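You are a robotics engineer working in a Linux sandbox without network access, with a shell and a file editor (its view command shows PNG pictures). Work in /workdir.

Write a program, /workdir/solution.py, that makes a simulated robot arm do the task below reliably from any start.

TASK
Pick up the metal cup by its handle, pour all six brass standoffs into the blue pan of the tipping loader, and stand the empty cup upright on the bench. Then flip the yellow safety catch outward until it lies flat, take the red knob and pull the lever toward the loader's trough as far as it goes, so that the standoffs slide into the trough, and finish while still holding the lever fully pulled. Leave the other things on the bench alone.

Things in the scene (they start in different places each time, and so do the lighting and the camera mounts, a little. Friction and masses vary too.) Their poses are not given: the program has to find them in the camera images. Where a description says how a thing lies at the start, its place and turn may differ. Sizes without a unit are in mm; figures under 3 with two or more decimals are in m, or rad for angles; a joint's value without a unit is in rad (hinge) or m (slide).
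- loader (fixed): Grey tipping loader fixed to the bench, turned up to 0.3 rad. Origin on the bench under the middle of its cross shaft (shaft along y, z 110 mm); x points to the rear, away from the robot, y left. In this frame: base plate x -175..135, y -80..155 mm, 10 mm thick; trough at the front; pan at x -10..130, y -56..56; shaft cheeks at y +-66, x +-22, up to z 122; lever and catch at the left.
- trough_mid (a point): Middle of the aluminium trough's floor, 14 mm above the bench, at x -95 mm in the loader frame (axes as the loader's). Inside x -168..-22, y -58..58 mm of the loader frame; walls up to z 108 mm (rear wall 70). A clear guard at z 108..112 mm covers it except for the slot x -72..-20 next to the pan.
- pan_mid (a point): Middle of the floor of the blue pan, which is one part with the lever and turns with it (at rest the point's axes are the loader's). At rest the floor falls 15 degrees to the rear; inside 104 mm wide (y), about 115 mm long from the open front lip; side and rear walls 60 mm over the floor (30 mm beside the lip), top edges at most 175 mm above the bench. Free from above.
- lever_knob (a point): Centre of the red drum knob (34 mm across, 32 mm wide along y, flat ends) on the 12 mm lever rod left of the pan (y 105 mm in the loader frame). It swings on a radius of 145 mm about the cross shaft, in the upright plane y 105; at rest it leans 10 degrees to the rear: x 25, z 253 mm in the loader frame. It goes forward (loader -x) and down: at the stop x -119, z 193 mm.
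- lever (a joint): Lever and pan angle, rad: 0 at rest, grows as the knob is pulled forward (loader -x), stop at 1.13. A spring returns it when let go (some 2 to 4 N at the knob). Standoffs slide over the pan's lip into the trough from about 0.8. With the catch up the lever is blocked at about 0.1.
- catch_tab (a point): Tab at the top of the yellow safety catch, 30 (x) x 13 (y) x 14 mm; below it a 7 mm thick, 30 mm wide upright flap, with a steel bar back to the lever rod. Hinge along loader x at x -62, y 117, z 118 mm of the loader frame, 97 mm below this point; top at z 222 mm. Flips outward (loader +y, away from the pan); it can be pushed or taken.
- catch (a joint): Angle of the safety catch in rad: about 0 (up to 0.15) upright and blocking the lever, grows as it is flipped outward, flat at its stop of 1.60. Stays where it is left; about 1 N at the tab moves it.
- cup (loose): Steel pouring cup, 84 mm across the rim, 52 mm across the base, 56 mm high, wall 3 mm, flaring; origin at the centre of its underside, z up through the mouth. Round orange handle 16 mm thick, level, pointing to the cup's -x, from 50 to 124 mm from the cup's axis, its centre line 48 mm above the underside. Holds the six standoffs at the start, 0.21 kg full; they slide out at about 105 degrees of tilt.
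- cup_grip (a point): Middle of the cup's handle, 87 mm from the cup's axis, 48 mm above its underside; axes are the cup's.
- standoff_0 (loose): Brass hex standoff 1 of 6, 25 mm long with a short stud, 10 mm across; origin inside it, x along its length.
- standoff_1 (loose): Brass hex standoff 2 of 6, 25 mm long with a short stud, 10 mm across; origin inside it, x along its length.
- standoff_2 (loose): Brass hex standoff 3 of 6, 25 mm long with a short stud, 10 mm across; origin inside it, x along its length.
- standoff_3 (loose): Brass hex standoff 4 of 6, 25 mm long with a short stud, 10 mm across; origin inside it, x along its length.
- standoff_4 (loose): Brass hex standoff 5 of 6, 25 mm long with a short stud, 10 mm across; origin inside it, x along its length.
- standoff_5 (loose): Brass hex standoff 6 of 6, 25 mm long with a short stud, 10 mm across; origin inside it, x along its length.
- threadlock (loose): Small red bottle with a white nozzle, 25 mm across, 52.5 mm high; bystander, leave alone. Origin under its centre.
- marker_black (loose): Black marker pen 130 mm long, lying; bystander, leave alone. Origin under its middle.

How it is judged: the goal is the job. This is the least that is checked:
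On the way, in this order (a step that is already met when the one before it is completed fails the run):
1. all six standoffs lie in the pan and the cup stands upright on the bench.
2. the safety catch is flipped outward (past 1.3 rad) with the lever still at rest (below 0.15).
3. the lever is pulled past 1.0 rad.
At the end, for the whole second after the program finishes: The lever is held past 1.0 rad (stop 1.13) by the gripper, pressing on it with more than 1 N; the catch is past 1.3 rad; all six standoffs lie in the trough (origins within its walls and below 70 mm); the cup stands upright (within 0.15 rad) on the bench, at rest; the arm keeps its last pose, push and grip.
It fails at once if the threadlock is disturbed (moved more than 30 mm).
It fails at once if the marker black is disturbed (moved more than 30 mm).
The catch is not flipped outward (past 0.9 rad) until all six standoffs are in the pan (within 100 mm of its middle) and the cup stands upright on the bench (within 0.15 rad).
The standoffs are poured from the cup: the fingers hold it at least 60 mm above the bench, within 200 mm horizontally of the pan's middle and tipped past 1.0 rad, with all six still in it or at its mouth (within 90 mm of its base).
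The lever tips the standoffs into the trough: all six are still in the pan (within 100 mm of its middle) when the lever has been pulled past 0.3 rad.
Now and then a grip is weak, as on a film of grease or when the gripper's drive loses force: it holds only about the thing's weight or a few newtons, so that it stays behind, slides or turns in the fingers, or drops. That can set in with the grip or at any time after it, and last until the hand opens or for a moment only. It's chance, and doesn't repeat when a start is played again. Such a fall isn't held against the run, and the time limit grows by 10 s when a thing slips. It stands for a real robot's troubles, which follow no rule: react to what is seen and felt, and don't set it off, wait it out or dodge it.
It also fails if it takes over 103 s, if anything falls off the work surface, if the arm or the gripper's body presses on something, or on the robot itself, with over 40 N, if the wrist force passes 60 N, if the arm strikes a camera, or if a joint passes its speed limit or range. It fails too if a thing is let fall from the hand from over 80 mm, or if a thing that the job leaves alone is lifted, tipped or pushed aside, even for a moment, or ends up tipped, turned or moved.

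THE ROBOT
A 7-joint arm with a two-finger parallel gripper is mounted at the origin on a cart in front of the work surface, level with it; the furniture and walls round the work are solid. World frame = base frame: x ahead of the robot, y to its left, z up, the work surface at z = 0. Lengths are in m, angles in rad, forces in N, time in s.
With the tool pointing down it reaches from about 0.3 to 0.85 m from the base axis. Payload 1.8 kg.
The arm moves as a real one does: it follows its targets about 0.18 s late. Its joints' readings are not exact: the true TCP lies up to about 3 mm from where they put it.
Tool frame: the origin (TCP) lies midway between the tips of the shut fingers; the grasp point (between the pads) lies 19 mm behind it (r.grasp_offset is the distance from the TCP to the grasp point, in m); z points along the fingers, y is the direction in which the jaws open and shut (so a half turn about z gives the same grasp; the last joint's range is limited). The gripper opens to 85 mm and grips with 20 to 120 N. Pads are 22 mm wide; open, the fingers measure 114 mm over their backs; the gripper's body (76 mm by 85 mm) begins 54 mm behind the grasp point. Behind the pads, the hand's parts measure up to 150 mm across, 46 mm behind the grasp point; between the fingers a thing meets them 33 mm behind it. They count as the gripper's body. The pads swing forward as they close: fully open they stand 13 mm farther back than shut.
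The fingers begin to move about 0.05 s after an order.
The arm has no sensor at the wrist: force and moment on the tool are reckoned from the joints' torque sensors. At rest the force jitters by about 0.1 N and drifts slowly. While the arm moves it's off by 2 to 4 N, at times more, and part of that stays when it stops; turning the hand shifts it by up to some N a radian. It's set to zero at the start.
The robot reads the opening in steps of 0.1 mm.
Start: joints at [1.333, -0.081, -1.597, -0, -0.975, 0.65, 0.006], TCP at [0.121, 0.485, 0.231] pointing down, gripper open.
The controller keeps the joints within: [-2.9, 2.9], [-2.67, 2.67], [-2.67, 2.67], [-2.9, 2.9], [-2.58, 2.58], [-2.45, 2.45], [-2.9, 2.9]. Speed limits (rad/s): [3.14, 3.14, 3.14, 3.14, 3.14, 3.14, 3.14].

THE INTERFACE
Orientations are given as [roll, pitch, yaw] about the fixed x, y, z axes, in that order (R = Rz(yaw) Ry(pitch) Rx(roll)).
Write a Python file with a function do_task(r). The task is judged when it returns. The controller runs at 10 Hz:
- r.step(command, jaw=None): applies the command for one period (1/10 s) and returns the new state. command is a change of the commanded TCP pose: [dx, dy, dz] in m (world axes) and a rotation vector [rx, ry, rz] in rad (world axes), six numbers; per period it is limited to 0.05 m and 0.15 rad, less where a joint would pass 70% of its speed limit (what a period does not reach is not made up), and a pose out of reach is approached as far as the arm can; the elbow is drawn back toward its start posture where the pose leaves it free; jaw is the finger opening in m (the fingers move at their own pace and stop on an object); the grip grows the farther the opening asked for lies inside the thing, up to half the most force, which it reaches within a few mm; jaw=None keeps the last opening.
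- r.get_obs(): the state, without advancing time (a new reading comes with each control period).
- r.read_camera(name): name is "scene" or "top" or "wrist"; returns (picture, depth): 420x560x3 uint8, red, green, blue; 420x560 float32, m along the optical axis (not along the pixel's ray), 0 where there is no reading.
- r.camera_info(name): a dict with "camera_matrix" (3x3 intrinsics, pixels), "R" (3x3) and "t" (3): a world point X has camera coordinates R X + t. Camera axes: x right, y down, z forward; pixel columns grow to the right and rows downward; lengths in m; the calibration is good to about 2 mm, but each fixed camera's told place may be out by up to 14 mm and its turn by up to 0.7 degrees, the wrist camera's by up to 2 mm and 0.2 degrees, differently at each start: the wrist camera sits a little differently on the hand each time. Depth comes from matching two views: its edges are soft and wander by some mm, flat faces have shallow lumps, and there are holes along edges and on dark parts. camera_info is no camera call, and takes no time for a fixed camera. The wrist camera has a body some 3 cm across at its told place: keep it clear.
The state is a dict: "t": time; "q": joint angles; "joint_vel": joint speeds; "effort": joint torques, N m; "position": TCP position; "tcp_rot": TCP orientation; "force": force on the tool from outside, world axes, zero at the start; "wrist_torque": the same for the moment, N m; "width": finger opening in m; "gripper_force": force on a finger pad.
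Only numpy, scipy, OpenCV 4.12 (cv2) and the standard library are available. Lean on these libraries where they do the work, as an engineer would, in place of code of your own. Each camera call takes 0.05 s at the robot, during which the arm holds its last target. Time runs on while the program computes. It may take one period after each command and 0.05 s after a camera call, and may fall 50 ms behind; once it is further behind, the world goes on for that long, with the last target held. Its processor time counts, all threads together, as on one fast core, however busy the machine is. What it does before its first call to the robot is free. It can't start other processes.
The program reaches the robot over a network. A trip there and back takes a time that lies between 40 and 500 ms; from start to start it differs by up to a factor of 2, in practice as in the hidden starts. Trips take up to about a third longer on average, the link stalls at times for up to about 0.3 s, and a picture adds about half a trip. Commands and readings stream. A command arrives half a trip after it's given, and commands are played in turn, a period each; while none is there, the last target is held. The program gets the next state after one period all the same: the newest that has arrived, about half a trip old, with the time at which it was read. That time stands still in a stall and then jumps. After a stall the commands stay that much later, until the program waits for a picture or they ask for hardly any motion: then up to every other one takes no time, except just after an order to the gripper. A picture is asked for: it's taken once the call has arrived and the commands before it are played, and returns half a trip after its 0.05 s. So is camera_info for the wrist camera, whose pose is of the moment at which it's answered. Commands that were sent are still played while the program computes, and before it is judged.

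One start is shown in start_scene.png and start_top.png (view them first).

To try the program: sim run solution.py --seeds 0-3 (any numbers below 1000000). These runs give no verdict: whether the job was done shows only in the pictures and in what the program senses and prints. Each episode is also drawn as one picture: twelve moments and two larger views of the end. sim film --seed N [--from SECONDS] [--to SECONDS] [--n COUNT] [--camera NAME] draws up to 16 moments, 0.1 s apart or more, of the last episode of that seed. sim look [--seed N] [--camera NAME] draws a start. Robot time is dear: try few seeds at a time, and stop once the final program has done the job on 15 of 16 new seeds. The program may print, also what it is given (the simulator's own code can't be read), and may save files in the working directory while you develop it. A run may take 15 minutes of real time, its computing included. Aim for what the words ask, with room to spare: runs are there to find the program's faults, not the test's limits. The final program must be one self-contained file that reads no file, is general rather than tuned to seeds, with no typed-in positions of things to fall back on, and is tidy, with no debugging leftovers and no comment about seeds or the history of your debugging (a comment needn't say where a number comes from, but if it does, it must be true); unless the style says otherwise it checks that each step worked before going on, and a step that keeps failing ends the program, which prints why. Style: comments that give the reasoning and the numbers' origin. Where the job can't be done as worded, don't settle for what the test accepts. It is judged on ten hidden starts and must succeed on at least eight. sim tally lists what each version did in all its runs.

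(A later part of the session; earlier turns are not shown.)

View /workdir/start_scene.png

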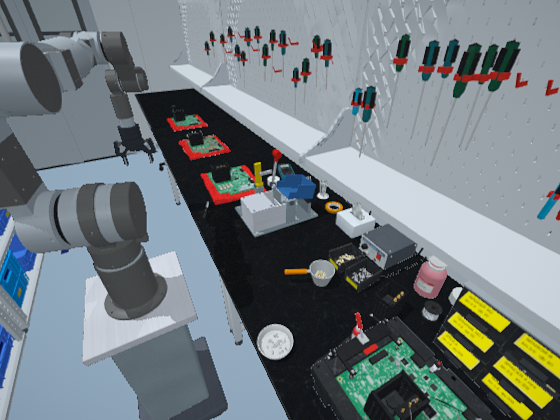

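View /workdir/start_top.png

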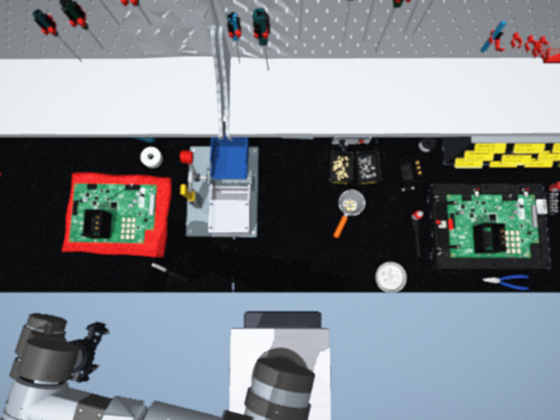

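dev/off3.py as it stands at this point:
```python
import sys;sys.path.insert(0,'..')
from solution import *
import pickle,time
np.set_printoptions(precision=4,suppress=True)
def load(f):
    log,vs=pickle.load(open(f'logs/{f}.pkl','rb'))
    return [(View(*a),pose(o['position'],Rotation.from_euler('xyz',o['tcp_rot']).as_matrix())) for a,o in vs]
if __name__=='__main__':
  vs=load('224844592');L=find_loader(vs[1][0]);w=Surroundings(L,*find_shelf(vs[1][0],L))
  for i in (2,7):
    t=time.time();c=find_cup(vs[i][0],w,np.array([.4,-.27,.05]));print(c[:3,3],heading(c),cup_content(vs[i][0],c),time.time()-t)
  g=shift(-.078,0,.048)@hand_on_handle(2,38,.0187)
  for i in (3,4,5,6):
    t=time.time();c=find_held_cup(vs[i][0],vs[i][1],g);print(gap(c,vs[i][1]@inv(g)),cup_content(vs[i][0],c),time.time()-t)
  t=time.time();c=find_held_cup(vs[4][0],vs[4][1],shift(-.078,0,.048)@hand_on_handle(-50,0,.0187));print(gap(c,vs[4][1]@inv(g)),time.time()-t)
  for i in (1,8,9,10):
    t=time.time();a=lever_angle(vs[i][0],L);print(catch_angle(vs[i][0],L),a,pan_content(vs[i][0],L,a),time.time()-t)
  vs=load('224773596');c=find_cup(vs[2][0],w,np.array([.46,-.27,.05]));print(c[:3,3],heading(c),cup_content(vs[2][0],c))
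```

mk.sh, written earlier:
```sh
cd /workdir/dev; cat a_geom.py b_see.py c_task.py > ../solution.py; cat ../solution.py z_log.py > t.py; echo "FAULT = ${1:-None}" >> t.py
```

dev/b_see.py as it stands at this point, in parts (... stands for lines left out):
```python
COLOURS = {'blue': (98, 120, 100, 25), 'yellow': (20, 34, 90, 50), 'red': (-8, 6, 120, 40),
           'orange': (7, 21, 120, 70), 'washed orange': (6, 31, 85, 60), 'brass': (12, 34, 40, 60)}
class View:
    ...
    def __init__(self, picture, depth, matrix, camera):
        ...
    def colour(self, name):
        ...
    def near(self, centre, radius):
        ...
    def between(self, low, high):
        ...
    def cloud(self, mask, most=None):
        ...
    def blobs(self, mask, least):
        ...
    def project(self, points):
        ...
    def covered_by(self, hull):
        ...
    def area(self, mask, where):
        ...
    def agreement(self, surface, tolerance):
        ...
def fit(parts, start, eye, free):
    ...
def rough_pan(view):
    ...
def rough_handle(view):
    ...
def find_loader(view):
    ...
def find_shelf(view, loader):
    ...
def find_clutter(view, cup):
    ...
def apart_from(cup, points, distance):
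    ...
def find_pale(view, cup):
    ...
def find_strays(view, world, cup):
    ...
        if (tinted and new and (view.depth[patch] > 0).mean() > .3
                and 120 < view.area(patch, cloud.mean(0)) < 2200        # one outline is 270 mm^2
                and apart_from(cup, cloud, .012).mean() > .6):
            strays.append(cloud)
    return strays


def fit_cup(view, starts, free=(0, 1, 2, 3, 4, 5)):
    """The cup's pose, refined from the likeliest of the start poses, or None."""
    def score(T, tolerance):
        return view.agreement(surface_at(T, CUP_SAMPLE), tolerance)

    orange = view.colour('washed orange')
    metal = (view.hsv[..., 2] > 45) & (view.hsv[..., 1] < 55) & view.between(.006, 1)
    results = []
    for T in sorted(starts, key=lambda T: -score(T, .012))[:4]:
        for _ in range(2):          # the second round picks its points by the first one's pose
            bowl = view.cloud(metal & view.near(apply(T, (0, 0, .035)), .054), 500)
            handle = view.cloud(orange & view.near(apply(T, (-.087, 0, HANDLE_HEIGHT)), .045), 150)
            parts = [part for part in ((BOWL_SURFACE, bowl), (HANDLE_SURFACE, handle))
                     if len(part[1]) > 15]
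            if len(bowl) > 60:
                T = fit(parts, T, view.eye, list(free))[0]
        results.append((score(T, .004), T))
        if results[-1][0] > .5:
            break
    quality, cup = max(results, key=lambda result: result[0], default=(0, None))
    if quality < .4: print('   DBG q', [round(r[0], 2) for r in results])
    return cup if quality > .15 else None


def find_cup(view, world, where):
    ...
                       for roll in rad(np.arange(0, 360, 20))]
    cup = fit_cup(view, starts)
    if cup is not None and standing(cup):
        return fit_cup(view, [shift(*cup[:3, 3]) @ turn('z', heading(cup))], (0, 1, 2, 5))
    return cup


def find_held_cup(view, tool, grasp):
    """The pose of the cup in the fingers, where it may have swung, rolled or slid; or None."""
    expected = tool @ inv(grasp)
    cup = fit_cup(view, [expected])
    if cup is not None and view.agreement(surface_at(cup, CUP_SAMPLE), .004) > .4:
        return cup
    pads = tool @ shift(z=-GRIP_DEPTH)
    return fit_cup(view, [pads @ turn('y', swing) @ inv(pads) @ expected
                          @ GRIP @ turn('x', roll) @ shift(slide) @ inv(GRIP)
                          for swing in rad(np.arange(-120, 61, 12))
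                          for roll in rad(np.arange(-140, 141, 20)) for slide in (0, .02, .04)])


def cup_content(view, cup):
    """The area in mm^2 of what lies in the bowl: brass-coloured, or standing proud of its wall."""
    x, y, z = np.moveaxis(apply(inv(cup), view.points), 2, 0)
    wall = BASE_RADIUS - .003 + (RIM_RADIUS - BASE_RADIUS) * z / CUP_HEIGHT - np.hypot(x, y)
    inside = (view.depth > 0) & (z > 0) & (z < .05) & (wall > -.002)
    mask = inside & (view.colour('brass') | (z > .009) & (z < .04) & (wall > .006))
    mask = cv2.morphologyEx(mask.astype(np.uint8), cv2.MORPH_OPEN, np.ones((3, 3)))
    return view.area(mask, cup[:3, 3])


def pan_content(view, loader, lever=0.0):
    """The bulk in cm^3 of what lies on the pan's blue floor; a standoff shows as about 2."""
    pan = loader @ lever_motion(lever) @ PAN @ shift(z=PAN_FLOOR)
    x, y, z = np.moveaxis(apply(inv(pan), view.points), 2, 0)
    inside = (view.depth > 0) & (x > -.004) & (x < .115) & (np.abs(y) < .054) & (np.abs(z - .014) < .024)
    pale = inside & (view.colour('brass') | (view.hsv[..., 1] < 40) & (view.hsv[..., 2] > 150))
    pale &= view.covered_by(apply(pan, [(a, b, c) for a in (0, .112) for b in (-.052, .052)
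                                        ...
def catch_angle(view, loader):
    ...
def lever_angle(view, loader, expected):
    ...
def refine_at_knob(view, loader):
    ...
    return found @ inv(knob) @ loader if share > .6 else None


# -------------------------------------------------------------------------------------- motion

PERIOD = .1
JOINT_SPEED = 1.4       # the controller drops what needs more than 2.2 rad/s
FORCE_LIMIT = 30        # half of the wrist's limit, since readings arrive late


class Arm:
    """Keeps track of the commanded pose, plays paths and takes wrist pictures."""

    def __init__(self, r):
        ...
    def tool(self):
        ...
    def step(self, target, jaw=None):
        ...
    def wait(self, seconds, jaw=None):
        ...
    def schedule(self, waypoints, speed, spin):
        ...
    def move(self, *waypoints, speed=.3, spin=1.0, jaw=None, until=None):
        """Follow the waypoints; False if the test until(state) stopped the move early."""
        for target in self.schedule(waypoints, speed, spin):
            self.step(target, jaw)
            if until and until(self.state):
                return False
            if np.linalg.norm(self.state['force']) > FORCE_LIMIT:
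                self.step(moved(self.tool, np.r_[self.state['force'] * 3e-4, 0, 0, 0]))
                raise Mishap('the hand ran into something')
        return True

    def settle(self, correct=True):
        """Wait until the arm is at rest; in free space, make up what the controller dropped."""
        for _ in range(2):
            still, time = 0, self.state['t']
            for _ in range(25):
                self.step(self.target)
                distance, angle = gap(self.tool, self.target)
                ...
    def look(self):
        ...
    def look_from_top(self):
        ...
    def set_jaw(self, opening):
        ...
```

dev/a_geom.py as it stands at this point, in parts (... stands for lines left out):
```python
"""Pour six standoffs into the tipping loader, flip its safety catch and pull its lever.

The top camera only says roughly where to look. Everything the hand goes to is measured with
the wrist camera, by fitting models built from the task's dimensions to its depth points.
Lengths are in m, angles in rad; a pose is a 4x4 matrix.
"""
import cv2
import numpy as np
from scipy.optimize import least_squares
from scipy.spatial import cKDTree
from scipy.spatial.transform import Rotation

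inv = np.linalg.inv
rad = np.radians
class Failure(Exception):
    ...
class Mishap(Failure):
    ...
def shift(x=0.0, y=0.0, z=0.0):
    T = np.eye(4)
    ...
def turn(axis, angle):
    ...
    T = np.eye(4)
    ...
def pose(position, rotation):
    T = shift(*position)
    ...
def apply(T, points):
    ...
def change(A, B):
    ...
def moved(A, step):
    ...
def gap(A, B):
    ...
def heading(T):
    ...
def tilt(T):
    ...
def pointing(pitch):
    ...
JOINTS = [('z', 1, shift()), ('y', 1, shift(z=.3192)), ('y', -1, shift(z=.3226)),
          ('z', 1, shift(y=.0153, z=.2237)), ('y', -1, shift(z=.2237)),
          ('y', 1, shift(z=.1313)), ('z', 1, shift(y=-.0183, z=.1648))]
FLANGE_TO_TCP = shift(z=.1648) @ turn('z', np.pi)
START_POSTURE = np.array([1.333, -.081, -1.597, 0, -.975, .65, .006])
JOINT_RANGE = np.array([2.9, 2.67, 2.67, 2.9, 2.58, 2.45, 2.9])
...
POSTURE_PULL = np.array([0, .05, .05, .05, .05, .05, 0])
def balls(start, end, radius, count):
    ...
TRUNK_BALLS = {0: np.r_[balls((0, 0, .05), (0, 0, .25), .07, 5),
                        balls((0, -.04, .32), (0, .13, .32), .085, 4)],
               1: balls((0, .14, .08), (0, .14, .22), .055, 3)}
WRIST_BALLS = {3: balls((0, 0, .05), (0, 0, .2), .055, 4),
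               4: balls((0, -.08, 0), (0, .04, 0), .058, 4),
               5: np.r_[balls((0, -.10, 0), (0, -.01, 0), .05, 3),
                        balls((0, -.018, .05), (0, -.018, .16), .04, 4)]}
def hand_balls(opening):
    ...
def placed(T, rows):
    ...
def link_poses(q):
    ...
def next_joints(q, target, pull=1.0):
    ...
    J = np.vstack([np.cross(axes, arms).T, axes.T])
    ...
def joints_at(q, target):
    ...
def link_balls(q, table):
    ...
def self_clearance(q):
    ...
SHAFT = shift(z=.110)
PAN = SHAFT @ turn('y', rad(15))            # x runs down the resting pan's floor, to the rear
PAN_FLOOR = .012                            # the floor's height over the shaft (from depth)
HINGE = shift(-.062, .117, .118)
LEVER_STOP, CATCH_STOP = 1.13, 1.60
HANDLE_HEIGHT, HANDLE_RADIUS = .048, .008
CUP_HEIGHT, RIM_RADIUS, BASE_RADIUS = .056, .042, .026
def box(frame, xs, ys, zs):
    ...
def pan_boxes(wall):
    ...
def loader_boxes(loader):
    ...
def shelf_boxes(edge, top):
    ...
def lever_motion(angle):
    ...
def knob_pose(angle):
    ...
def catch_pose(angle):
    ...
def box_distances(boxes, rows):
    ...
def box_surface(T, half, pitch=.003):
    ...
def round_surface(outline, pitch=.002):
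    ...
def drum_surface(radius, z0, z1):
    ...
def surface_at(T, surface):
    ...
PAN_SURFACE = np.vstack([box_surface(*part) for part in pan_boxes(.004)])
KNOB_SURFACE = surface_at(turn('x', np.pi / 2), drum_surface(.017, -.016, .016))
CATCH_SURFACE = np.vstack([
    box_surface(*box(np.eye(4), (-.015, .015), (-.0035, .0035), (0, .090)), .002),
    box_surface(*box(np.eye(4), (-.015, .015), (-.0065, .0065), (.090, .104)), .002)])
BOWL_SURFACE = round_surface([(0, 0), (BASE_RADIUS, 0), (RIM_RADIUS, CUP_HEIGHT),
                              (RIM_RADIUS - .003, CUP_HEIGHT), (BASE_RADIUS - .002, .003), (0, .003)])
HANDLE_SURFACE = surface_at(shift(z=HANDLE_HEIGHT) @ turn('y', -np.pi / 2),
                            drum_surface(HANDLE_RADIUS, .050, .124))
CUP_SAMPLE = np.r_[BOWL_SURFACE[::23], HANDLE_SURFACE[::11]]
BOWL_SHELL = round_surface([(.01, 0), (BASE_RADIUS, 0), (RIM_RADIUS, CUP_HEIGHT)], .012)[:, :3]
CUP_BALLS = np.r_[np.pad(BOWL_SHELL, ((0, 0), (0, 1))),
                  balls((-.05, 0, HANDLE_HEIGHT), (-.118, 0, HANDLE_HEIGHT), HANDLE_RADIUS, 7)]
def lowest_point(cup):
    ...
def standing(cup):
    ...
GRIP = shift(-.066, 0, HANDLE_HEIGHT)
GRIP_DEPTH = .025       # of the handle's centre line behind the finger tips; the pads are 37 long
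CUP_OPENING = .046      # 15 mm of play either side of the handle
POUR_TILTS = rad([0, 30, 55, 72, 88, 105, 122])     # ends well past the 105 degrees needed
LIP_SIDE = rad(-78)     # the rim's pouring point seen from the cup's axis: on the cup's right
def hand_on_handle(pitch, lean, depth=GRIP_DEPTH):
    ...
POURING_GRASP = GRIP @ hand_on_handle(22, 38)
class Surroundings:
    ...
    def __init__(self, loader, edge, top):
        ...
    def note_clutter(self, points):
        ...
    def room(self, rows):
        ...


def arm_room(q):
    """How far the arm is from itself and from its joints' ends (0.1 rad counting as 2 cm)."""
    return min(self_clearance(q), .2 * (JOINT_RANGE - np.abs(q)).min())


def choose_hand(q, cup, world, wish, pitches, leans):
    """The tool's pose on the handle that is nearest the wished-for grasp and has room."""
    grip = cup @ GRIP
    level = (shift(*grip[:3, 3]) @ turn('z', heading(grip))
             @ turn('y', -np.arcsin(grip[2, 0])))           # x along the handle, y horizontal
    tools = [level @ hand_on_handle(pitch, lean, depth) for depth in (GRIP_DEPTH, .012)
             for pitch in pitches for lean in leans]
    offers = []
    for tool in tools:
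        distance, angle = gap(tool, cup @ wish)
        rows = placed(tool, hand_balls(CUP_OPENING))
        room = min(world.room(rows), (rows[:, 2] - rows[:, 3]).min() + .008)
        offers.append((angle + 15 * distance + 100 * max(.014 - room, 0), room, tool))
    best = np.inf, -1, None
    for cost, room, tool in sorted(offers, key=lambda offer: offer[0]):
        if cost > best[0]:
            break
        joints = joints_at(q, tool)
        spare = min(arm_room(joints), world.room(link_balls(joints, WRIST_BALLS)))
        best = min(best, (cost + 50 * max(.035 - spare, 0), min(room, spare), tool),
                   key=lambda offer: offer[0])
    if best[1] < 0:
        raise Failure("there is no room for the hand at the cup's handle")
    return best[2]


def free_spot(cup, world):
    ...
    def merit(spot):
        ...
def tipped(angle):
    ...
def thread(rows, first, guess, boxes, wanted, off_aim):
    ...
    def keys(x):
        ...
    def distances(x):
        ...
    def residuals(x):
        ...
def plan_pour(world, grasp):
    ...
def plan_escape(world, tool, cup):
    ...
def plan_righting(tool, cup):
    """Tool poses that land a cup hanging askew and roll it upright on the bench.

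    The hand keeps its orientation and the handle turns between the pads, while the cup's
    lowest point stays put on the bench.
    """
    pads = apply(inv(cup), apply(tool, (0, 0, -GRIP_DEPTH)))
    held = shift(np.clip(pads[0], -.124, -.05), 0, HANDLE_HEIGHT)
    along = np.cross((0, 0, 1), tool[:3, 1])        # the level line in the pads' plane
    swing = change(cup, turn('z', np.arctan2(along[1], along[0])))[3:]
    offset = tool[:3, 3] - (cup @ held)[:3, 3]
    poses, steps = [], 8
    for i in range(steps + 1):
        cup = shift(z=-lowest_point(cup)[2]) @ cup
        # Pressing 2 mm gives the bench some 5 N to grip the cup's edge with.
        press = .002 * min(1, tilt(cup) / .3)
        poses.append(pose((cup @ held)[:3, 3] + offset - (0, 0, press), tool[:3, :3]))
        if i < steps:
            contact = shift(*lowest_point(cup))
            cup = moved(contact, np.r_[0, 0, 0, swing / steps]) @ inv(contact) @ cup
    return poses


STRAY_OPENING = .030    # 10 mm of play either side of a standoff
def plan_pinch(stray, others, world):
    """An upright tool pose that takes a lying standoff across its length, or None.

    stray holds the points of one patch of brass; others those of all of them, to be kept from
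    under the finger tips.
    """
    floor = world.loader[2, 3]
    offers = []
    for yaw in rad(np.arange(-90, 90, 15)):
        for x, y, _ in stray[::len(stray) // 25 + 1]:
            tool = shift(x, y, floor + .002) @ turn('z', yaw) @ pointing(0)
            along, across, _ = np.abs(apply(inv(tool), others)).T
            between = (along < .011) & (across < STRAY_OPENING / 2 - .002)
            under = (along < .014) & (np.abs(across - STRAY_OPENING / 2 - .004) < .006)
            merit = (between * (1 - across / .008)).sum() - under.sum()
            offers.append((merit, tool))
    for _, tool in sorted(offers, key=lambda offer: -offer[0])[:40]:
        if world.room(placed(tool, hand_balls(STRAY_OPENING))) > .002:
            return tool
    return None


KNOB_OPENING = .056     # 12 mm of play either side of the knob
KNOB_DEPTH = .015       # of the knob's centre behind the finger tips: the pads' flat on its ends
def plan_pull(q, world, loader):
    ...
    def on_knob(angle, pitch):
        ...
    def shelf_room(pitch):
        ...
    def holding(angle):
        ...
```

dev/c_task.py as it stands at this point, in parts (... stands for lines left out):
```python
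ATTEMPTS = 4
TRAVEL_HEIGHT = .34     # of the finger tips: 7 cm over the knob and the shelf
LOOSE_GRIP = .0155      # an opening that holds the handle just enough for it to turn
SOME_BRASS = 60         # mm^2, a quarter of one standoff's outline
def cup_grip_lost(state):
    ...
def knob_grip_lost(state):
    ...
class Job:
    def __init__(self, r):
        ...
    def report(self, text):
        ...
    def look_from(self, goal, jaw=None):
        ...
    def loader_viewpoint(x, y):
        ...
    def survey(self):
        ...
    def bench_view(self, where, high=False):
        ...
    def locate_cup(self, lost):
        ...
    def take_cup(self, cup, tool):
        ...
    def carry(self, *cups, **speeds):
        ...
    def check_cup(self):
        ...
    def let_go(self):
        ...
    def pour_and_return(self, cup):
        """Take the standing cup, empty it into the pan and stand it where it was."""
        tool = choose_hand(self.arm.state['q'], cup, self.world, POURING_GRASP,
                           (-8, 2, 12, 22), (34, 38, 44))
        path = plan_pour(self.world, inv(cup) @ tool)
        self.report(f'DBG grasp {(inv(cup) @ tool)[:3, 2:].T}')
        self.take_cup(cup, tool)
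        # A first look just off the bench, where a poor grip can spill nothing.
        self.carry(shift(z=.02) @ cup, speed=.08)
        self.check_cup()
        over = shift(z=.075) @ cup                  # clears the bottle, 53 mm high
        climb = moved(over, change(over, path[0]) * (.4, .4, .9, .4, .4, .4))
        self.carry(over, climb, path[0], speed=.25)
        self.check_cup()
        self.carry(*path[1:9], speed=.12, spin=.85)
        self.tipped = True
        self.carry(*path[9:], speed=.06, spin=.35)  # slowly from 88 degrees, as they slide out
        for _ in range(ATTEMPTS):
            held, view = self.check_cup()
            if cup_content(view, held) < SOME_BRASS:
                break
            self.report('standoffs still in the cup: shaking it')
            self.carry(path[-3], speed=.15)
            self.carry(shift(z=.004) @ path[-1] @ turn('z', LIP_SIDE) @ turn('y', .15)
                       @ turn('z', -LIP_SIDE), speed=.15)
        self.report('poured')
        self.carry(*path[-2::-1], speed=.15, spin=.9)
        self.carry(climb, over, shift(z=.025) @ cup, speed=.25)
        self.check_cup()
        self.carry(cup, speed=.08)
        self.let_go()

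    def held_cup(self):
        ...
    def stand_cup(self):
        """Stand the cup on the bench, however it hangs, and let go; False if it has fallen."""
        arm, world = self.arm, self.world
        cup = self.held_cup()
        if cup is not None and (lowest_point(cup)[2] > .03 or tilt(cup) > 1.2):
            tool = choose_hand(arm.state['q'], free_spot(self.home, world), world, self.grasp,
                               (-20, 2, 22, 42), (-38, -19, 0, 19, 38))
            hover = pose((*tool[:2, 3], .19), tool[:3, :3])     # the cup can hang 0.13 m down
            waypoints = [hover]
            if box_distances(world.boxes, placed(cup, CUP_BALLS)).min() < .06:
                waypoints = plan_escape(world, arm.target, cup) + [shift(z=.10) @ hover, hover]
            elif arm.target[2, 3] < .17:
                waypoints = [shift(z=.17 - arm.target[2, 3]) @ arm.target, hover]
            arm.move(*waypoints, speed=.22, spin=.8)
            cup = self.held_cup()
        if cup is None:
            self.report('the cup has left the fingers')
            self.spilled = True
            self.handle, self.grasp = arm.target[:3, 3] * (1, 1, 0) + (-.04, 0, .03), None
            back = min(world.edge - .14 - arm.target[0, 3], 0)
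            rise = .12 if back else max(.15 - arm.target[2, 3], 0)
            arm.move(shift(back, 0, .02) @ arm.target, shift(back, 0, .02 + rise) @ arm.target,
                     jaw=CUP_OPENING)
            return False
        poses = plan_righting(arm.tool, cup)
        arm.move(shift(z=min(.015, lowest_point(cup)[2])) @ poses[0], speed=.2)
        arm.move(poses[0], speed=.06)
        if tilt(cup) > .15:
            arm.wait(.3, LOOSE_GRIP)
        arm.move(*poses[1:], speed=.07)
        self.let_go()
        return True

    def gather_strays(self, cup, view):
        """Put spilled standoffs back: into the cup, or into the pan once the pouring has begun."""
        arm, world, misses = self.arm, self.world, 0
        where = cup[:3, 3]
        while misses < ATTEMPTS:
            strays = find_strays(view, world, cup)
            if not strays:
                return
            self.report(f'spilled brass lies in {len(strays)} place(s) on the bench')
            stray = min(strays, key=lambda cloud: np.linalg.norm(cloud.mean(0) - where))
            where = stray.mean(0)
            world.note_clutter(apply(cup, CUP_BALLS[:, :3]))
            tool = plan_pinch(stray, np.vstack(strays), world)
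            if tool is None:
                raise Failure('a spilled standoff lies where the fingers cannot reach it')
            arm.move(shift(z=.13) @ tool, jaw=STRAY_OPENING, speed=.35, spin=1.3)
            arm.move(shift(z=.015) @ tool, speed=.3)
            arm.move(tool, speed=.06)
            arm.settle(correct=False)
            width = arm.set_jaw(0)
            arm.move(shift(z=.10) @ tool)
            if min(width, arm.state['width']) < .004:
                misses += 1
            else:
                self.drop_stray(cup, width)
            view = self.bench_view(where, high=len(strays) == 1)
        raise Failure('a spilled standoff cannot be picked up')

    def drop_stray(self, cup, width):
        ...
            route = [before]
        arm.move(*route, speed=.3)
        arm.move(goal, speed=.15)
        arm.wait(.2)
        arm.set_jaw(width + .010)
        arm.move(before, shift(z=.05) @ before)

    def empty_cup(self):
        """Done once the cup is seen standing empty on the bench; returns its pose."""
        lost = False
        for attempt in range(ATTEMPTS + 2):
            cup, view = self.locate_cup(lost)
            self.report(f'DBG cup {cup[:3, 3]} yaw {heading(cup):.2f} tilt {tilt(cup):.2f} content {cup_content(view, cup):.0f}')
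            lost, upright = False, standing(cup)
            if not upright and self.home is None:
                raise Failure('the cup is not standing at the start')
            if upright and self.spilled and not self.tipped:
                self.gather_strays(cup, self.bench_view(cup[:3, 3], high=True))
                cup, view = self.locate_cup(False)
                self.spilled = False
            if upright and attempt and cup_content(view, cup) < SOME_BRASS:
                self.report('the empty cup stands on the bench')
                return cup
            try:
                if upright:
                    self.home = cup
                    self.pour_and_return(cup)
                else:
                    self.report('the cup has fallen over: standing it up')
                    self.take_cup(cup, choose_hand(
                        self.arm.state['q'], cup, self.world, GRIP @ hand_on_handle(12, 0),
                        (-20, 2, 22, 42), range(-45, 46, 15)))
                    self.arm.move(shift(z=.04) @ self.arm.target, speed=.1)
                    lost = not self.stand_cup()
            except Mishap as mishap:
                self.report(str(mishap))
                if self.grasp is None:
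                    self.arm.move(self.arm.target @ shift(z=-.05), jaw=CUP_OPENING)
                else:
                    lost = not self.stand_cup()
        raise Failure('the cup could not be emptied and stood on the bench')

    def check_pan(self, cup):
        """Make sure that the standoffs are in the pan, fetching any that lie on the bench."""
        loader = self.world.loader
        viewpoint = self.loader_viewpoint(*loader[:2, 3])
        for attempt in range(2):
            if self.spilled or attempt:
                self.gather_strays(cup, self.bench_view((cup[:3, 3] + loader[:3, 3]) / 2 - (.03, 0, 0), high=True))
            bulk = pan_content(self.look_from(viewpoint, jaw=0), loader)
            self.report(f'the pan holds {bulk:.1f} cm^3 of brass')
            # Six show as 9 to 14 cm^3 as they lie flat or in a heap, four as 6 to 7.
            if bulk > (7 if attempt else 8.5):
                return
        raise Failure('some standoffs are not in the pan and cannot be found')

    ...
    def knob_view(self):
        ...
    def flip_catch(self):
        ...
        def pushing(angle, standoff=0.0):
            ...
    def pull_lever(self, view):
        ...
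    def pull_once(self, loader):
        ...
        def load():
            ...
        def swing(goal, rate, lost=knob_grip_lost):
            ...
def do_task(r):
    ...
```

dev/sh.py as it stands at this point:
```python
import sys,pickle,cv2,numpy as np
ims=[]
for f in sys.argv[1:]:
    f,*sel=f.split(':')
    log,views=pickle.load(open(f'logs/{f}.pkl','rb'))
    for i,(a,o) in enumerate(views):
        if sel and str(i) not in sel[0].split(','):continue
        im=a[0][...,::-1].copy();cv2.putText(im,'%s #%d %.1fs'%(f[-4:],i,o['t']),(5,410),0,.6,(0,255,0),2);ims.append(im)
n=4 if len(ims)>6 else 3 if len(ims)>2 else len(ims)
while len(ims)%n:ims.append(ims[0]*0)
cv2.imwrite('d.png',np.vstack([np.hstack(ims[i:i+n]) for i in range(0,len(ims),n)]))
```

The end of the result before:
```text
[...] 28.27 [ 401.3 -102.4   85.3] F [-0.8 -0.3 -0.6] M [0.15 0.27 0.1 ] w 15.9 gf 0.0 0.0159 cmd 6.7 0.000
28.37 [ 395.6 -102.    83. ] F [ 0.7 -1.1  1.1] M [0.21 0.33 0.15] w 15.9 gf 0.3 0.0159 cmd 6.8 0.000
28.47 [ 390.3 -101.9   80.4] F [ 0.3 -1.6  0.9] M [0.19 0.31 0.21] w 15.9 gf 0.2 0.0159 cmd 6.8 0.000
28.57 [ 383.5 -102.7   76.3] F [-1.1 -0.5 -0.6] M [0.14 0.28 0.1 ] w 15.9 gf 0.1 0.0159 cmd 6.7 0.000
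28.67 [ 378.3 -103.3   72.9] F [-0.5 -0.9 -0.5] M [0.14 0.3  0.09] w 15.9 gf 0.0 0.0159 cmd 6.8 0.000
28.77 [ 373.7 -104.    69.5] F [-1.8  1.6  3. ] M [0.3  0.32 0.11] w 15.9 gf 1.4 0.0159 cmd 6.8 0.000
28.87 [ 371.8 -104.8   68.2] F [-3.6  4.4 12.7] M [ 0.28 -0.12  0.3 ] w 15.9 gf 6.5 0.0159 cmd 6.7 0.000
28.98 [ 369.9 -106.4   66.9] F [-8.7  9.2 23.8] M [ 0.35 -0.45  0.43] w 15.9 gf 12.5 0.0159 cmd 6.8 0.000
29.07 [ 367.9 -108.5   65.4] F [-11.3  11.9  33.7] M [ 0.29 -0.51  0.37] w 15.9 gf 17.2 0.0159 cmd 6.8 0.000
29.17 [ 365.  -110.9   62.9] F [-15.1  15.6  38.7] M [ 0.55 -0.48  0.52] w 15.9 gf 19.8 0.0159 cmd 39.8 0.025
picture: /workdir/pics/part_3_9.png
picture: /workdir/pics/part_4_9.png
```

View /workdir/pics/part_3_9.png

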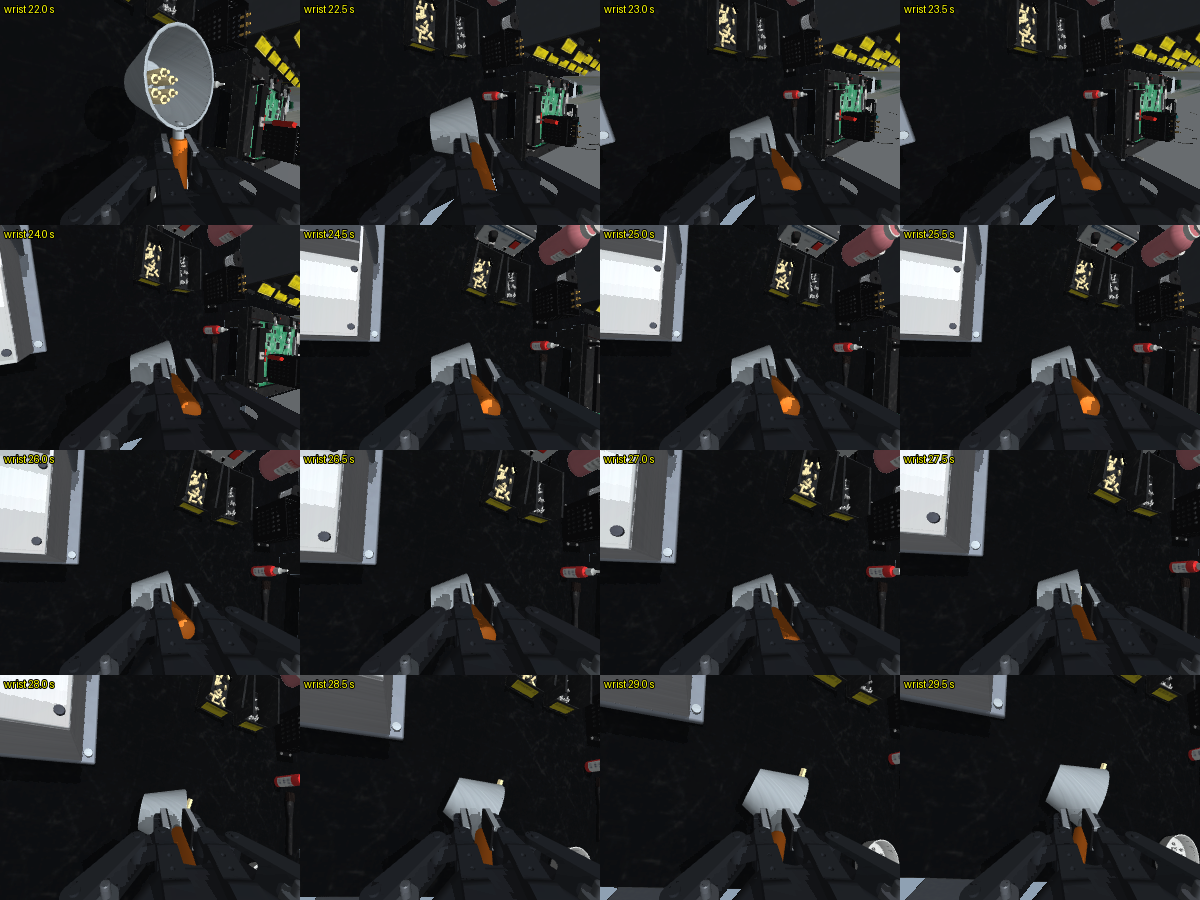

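```bash
cd /workdir/dev; python3 - <<'E'
s=open('b_see.py').read()
i=s.index('def find_held_cup');j=s.index('def cup_content')
s=s[:i]+'''def find_held_cup(view, tool, grasp):
    """The pose of the cup in the fingers, where it may have swung, rolled or slid; or None."""
    expected = tool @ inv(grasp)
    cup = fit_cup(view, [expected])
    if cup is not None and cup_score(view, cup, .004) > .35:
        return cup
    # The fingers hide much of a hanging cup, so only poses with the handle between the pads
    # are tried: a coarse grid, then finer ones round its best.
    pads = tool @ shift(z=-GRIP_DEPTH) @ turn('x', np.pi)

    def held(swing, roll, along, across):
        return (pads @ turn('y', swing) @ shift(along, 0, across) @ turn('x', roll) @ inv(GRIP))

    def best_of(grid, tolerance):
        return max(map(np.array, grid), key=lambda x: cup_score(view, held(*x), tolerance))

    x = best_of(product(np.arange(-.6, 2.1, .2), np.arange(-2.4, 2.5, .3), (0, .02, .04), (0,)), .012)
    for scale in (1, .5, .25):
        steps = scale * np.array([.15, .2, .012, .008])
        x = best_of(x + steps * list(product((-1, 0, 1), repeat=4)), .004 + .004 * scale)
    print('   DBG held', x, cup_score(view, held(*x), .005))
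    return held(*x) if cup_score(view, held(*x), .005) > .08 else None


'''+s[j:]
s=s.replace('''def fit_cup(view, starts, free=(0, 1, 2, 3, 4, 5)):
    """The cup's pose, refined from the likeliest of the start poses, or None."""
    def score(T, tolerance):
        return view.agreement(surface_at(T, CUP_SAMPLE), tolerance)

''','''def cup_score(view, cup, tolerance):
    """About 0.5 for the right pose, as the cup hides part of itself; below 0.1 for a wrong one."""
    return view.agreement(surface_at(cup, CUP_SAMPLE), tolerance)


def fit_cup(view, starts, free=(0, 1, 2, 3, 4, 5)):
    """The cup's pose, refined from the likeliest of the start poses, or None."""
''').replace("-score(T, .012)","-cup_score(view, T, .012)").replace("(score(T, .004), T)","(cup_score(view, T, .004), T)")
s=s.replace('''            if until and until(self.state):
                return False
            if np.linalg.norm(self.state['force']) > FORCE_LIMIT:
                self.step(moved(self.tool, np.r_[self.state['force'] * 3e-4, 0, 0, 0]))
                raise Mishap('the hand ran into something')
        return True
''','''            if until and until(self.state):
                return False
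            if np.linalg.norm(self.state['force']) > FORCE_LIMIT:
                self.give_way()
                raise Mishap('the hand ran into something')
        return True

    def give_way(self):
        """Take the target back to where the hand is, and a little away from what it presses on."""
        goal = shift(*self.state['force'] * 3e-4) @ self.tool
        for _ in range(3):          # a period takes at most 0.05 m
            step = change(self.target, goal)
            self.step(moved(self.target, step / max(1, np.linalg.norm(step[:3]) / .03)))
''')
s=s.replace("FORCE_LIMIT = 30        # half of","FORCE_LIMIT = 25        # under half of")
open('b_see.py','w').write(s)

s=open('a_geom.py').read()
s=s.replace("import cv2\n","from itertools import product\n\nimport cv2\n")
s=s.replace('''def choose_hand(q, cup, world, wish, pitches, leans):
    """The tool's pose on the handle that is nearest the wished-for grasp and has room."""''','''def choose_hand(q, cup, world, demerit, pitches, leans):
    """The tool's pose on the handle that has room and the least demerit(grasp), in rad."""''')
s=s.replace('''        distance, angle = gap(tool, cup @ wish)
''','')
s=s.replace('''    tools = [level @ hand_on_handle(pitch, lean, depth) for depth in (GRIP_DEPTH, .012)
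             for pitch in pitches for lean in leans]
    offers = []
    for tool in tools:
''','''    offers = []
    # The shallow grip is for a fallen cup, whose handle slopes down to the bench.
    for pitch, lean, depth in product(pitches, leans, (GRIP_DEPTH, .012)):
        tool = level @ hand_on_handle(pitch, lean, depth)
''')
s=s.replace("offers.append((angle + 15 * distance + 100 * max(.014 - room, 0), room, tool))","cost = demerit(inv(cup) @ tool) + 30 * (GRIP_DEPTH - depth) + 100 * max(.014 - room, 0)\n        offers.append((cost, room, tool))")
s=s.replace('''    offset = tool[:3, 3] - (cup @ held)[:3, 3]
    poses, steps = [], 8
''','''    offset = tool[:3, 3] - (cup @ held)[:3, 3]
    # A steep cup is brought in from its low side, so that an early touch drags it upright.
    lead = np.r_[cup[:2, 2] * .03 * (tilt(cup) > .6), min(.012 + .02 * tilt(cup), lowest_point(cup)[2])]
    poses, steps = [], 8
''')
s=s.replace("    return poses\n","    return [shift(*lead) @ poses[0]] + poses\n")
open('a_geom.py','w').write(s)

s=open('c_task.py').read()
s=s.replace('''cup, self.world, POURING_GRASP,
                           (-8, 2, 12, 22), (34, 38, 44))''','''cup, self.world,
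                           lambda grasp: gap(grasp, POURING_GRASP)[1], (-8, 2, 12, 22), (34, 38, 44))''')
s=s.replace('''            tool = choose_hand(arm.state['q'], free_spot(self.home, world), world, self.grasp,
                               (-20, 2, 22, 42), (-38, -19, 0, 19, 38))''','''            # The hand is turned so as to leave the cup as upright as can be.
            tool = choose_hand(arm.state['q'], free_spot(self.home, world), world,
                               lambda grasp: tilt(grasp @ inv(self.grasp)),
                               (-20, 2, 22, 42), (-42, -21, 0, 21, 42))''')
i=s.index("        poses = plan_righting(arm.tool, cup)");j=s.index("    def gather_strays")
s=s[:i]+'''        poses = plan_righting(arm.tool, cup)
        arm.move(poses[0], speed=.2)
        unloaded = arm.state['force']

        def jammed(state):
            return np.linalg.norm(state['force'] - unloaded) > 10

        free = arm.move(poses[1], speed=.05, until=jammed)
        if free and tilt(cup) > .15:
            arm.wait(.3, LOOSE_GRIP)
        if not (free and arm.move(*poses[2:], speed=.05, until=jammed)):
            arm.give_way()          # it rests on the bench: let it stand or lie as it will
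        self.let_go()
        return True

'''+s[j:]
i=s.index("    def empty_cup");j=s.index("    def check_pan")
s=s[:i]+'''    def take_fallen_cup(self, cup):
        """Take the handle as nearly from the cup's open side as the bench allows, and lift it."""
        self.report('the cup has fallen over: standing it up')
        self.spilled = True
        square = GRIP @ hand_on_handle(12, 0)
        self.take_cup(cup, choose_hand(self.arm.state['q'], cup, self.world,
                                       lambda grasp: gap(grasp, square)[1],
                                       (-20, 2, 22, 42), range(-45, 46, 15)))
        self.arm.move(shift(z=.04) @ self.arm.target, speed=.1)

    def empty_cup(self):
        """Done once the cup is seen standing empty on the bench; returns its pose."""
        for _ in range(2 * ATTEMPTS):
            try:
                lost = self.grasp is not None and not self.stand_cup()
                cup, view = self.locate_cup(lost)
                self.report(f'DBG cup {cup[:3, 3]} yaw {heading(cup):.2f} tilt {tilt(cup):.2f} content {cup_content(view, cup):.0f}')
                if not standing(cup):
                    if self.home is None:
                        raise Failure('the cup is not standing at the start')
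                    self.take_fallen_cup(cup)
                    continue
                if self.spilled and not self.tipped:
                    if self.gather_strays(cup, cup[:3, 3]):
                        cup, view = self.locate_cup(False)
                    self.spilled = False
                if self.home is not None and cup_content(view, cup) < SOME_BRASS:
                    self.report('the empty cup stands on the bench')
                    return cup
                self.home = cup
                self.pour_and_return(cup)
            except Mishap as mishap:
                self.report(str(mishap))
                if self.grasp is None:
                    self.arm.move(self.arm.target @ shift(z=-.05), jaw=CUP_OPENING)
        raise Failure('the cup could not be emptied and stood on the bench')

'''+s[j:]
s=s.replace('''    def gather_strays(self, cup, view):
        """Put spilled standoffs back: into the cup, or into the pan once the pouring has begun."""
        arm, world, misses = self.arm, self.world, 0
        where = cup[:3, 3]
        while misses < ATTEMPTS:
            strays = find_strays(view, world, cup)
            if not strays:
                return
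''','''    def gather_strays(self, cup, where):
        """Put spilled standoffs back: into the cup, or into the pan once the pouring has begun.

        Searches the bench round the point where, and returns whether any were found.
        """
        arm, world, misses, strays, found = self.arm, self.world, 0, [], False
        while misses < ATTEMPTS:
            # From high up until some are seen, and again for a last look.
            close = len(strays) > 1
            strays = find_strays(self.bench_view(where, high=not close), world, cup)
            if not strays and not close:
                return found
            if not strays:
                continue
            found = True
''').replace('''            view = self.bench_view(where, high=len(strays) == 1)
''','')
s=s.replace("self.gather_strays(cup, self.bench_view((cup[:3, 3] + loader[:3, 3]) / 2 - (.03, 0, 0), high=True))","self.gather_strays(cup, (cup[:3, 3] + loader[:3, 3]) / 2 - (.03, 0, 0))")
open('c_task.py','w').write(s)
E
sh mk.sh; cat > off6.py <<'E'
from off3 import *
ims=[]
for f,idx in (('226424963',(7,8)),('226364010',(5,6)),('226153498',(4,5))):
    log,raw=pickle.load(open(f'logs/{f}.pkl','rb'));vs=load(f)
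    for i in idx:
        v,T=vs[i];t=time.time();c=find_held_cup(v,T,GRIP@hand_on_handle(-30,-30));print(f,i,tilt(c),lowest_point(c),time.time()-t)
        im=raw[i][0][0][...,::-1].copy()
        for p in v.project(apply(c,CUP_BALLS[:,:3]))[0]:cv2.circle(im,tuple(map(int,p)),1,(0,255,0),-1)
        ims.append(im)
cv2.imwrite('d.png',np.vstack([np.hstack(ims[:3]),np.hstack(ims[3:])]))
E
OMP_NUM_THREADS=1 python3 off6.py
```

View /workdir/dev/d.png

```text
   DBG q [np.float64(-0.58)]
   DBG held [ 1.9625  1.45    0.017  -0.01  ] 0.19806763285024154
226424963 7 1.2433347493014382 [ 0.4313 -0.1117  0.0933] 0.18114614486694336
Traceback (most recent call last):
  File "/workdir/dev/off6.py", line 6, in <module>
    v,T=vs[i];t=time.time();c=find_held_cup(v,T,GRIP@hand_on_handle(-30,-30));print(f,i,tilt(c),lowest_point(c),time.time()-t)
        ~~^^^
IndexError: list index out of range
```

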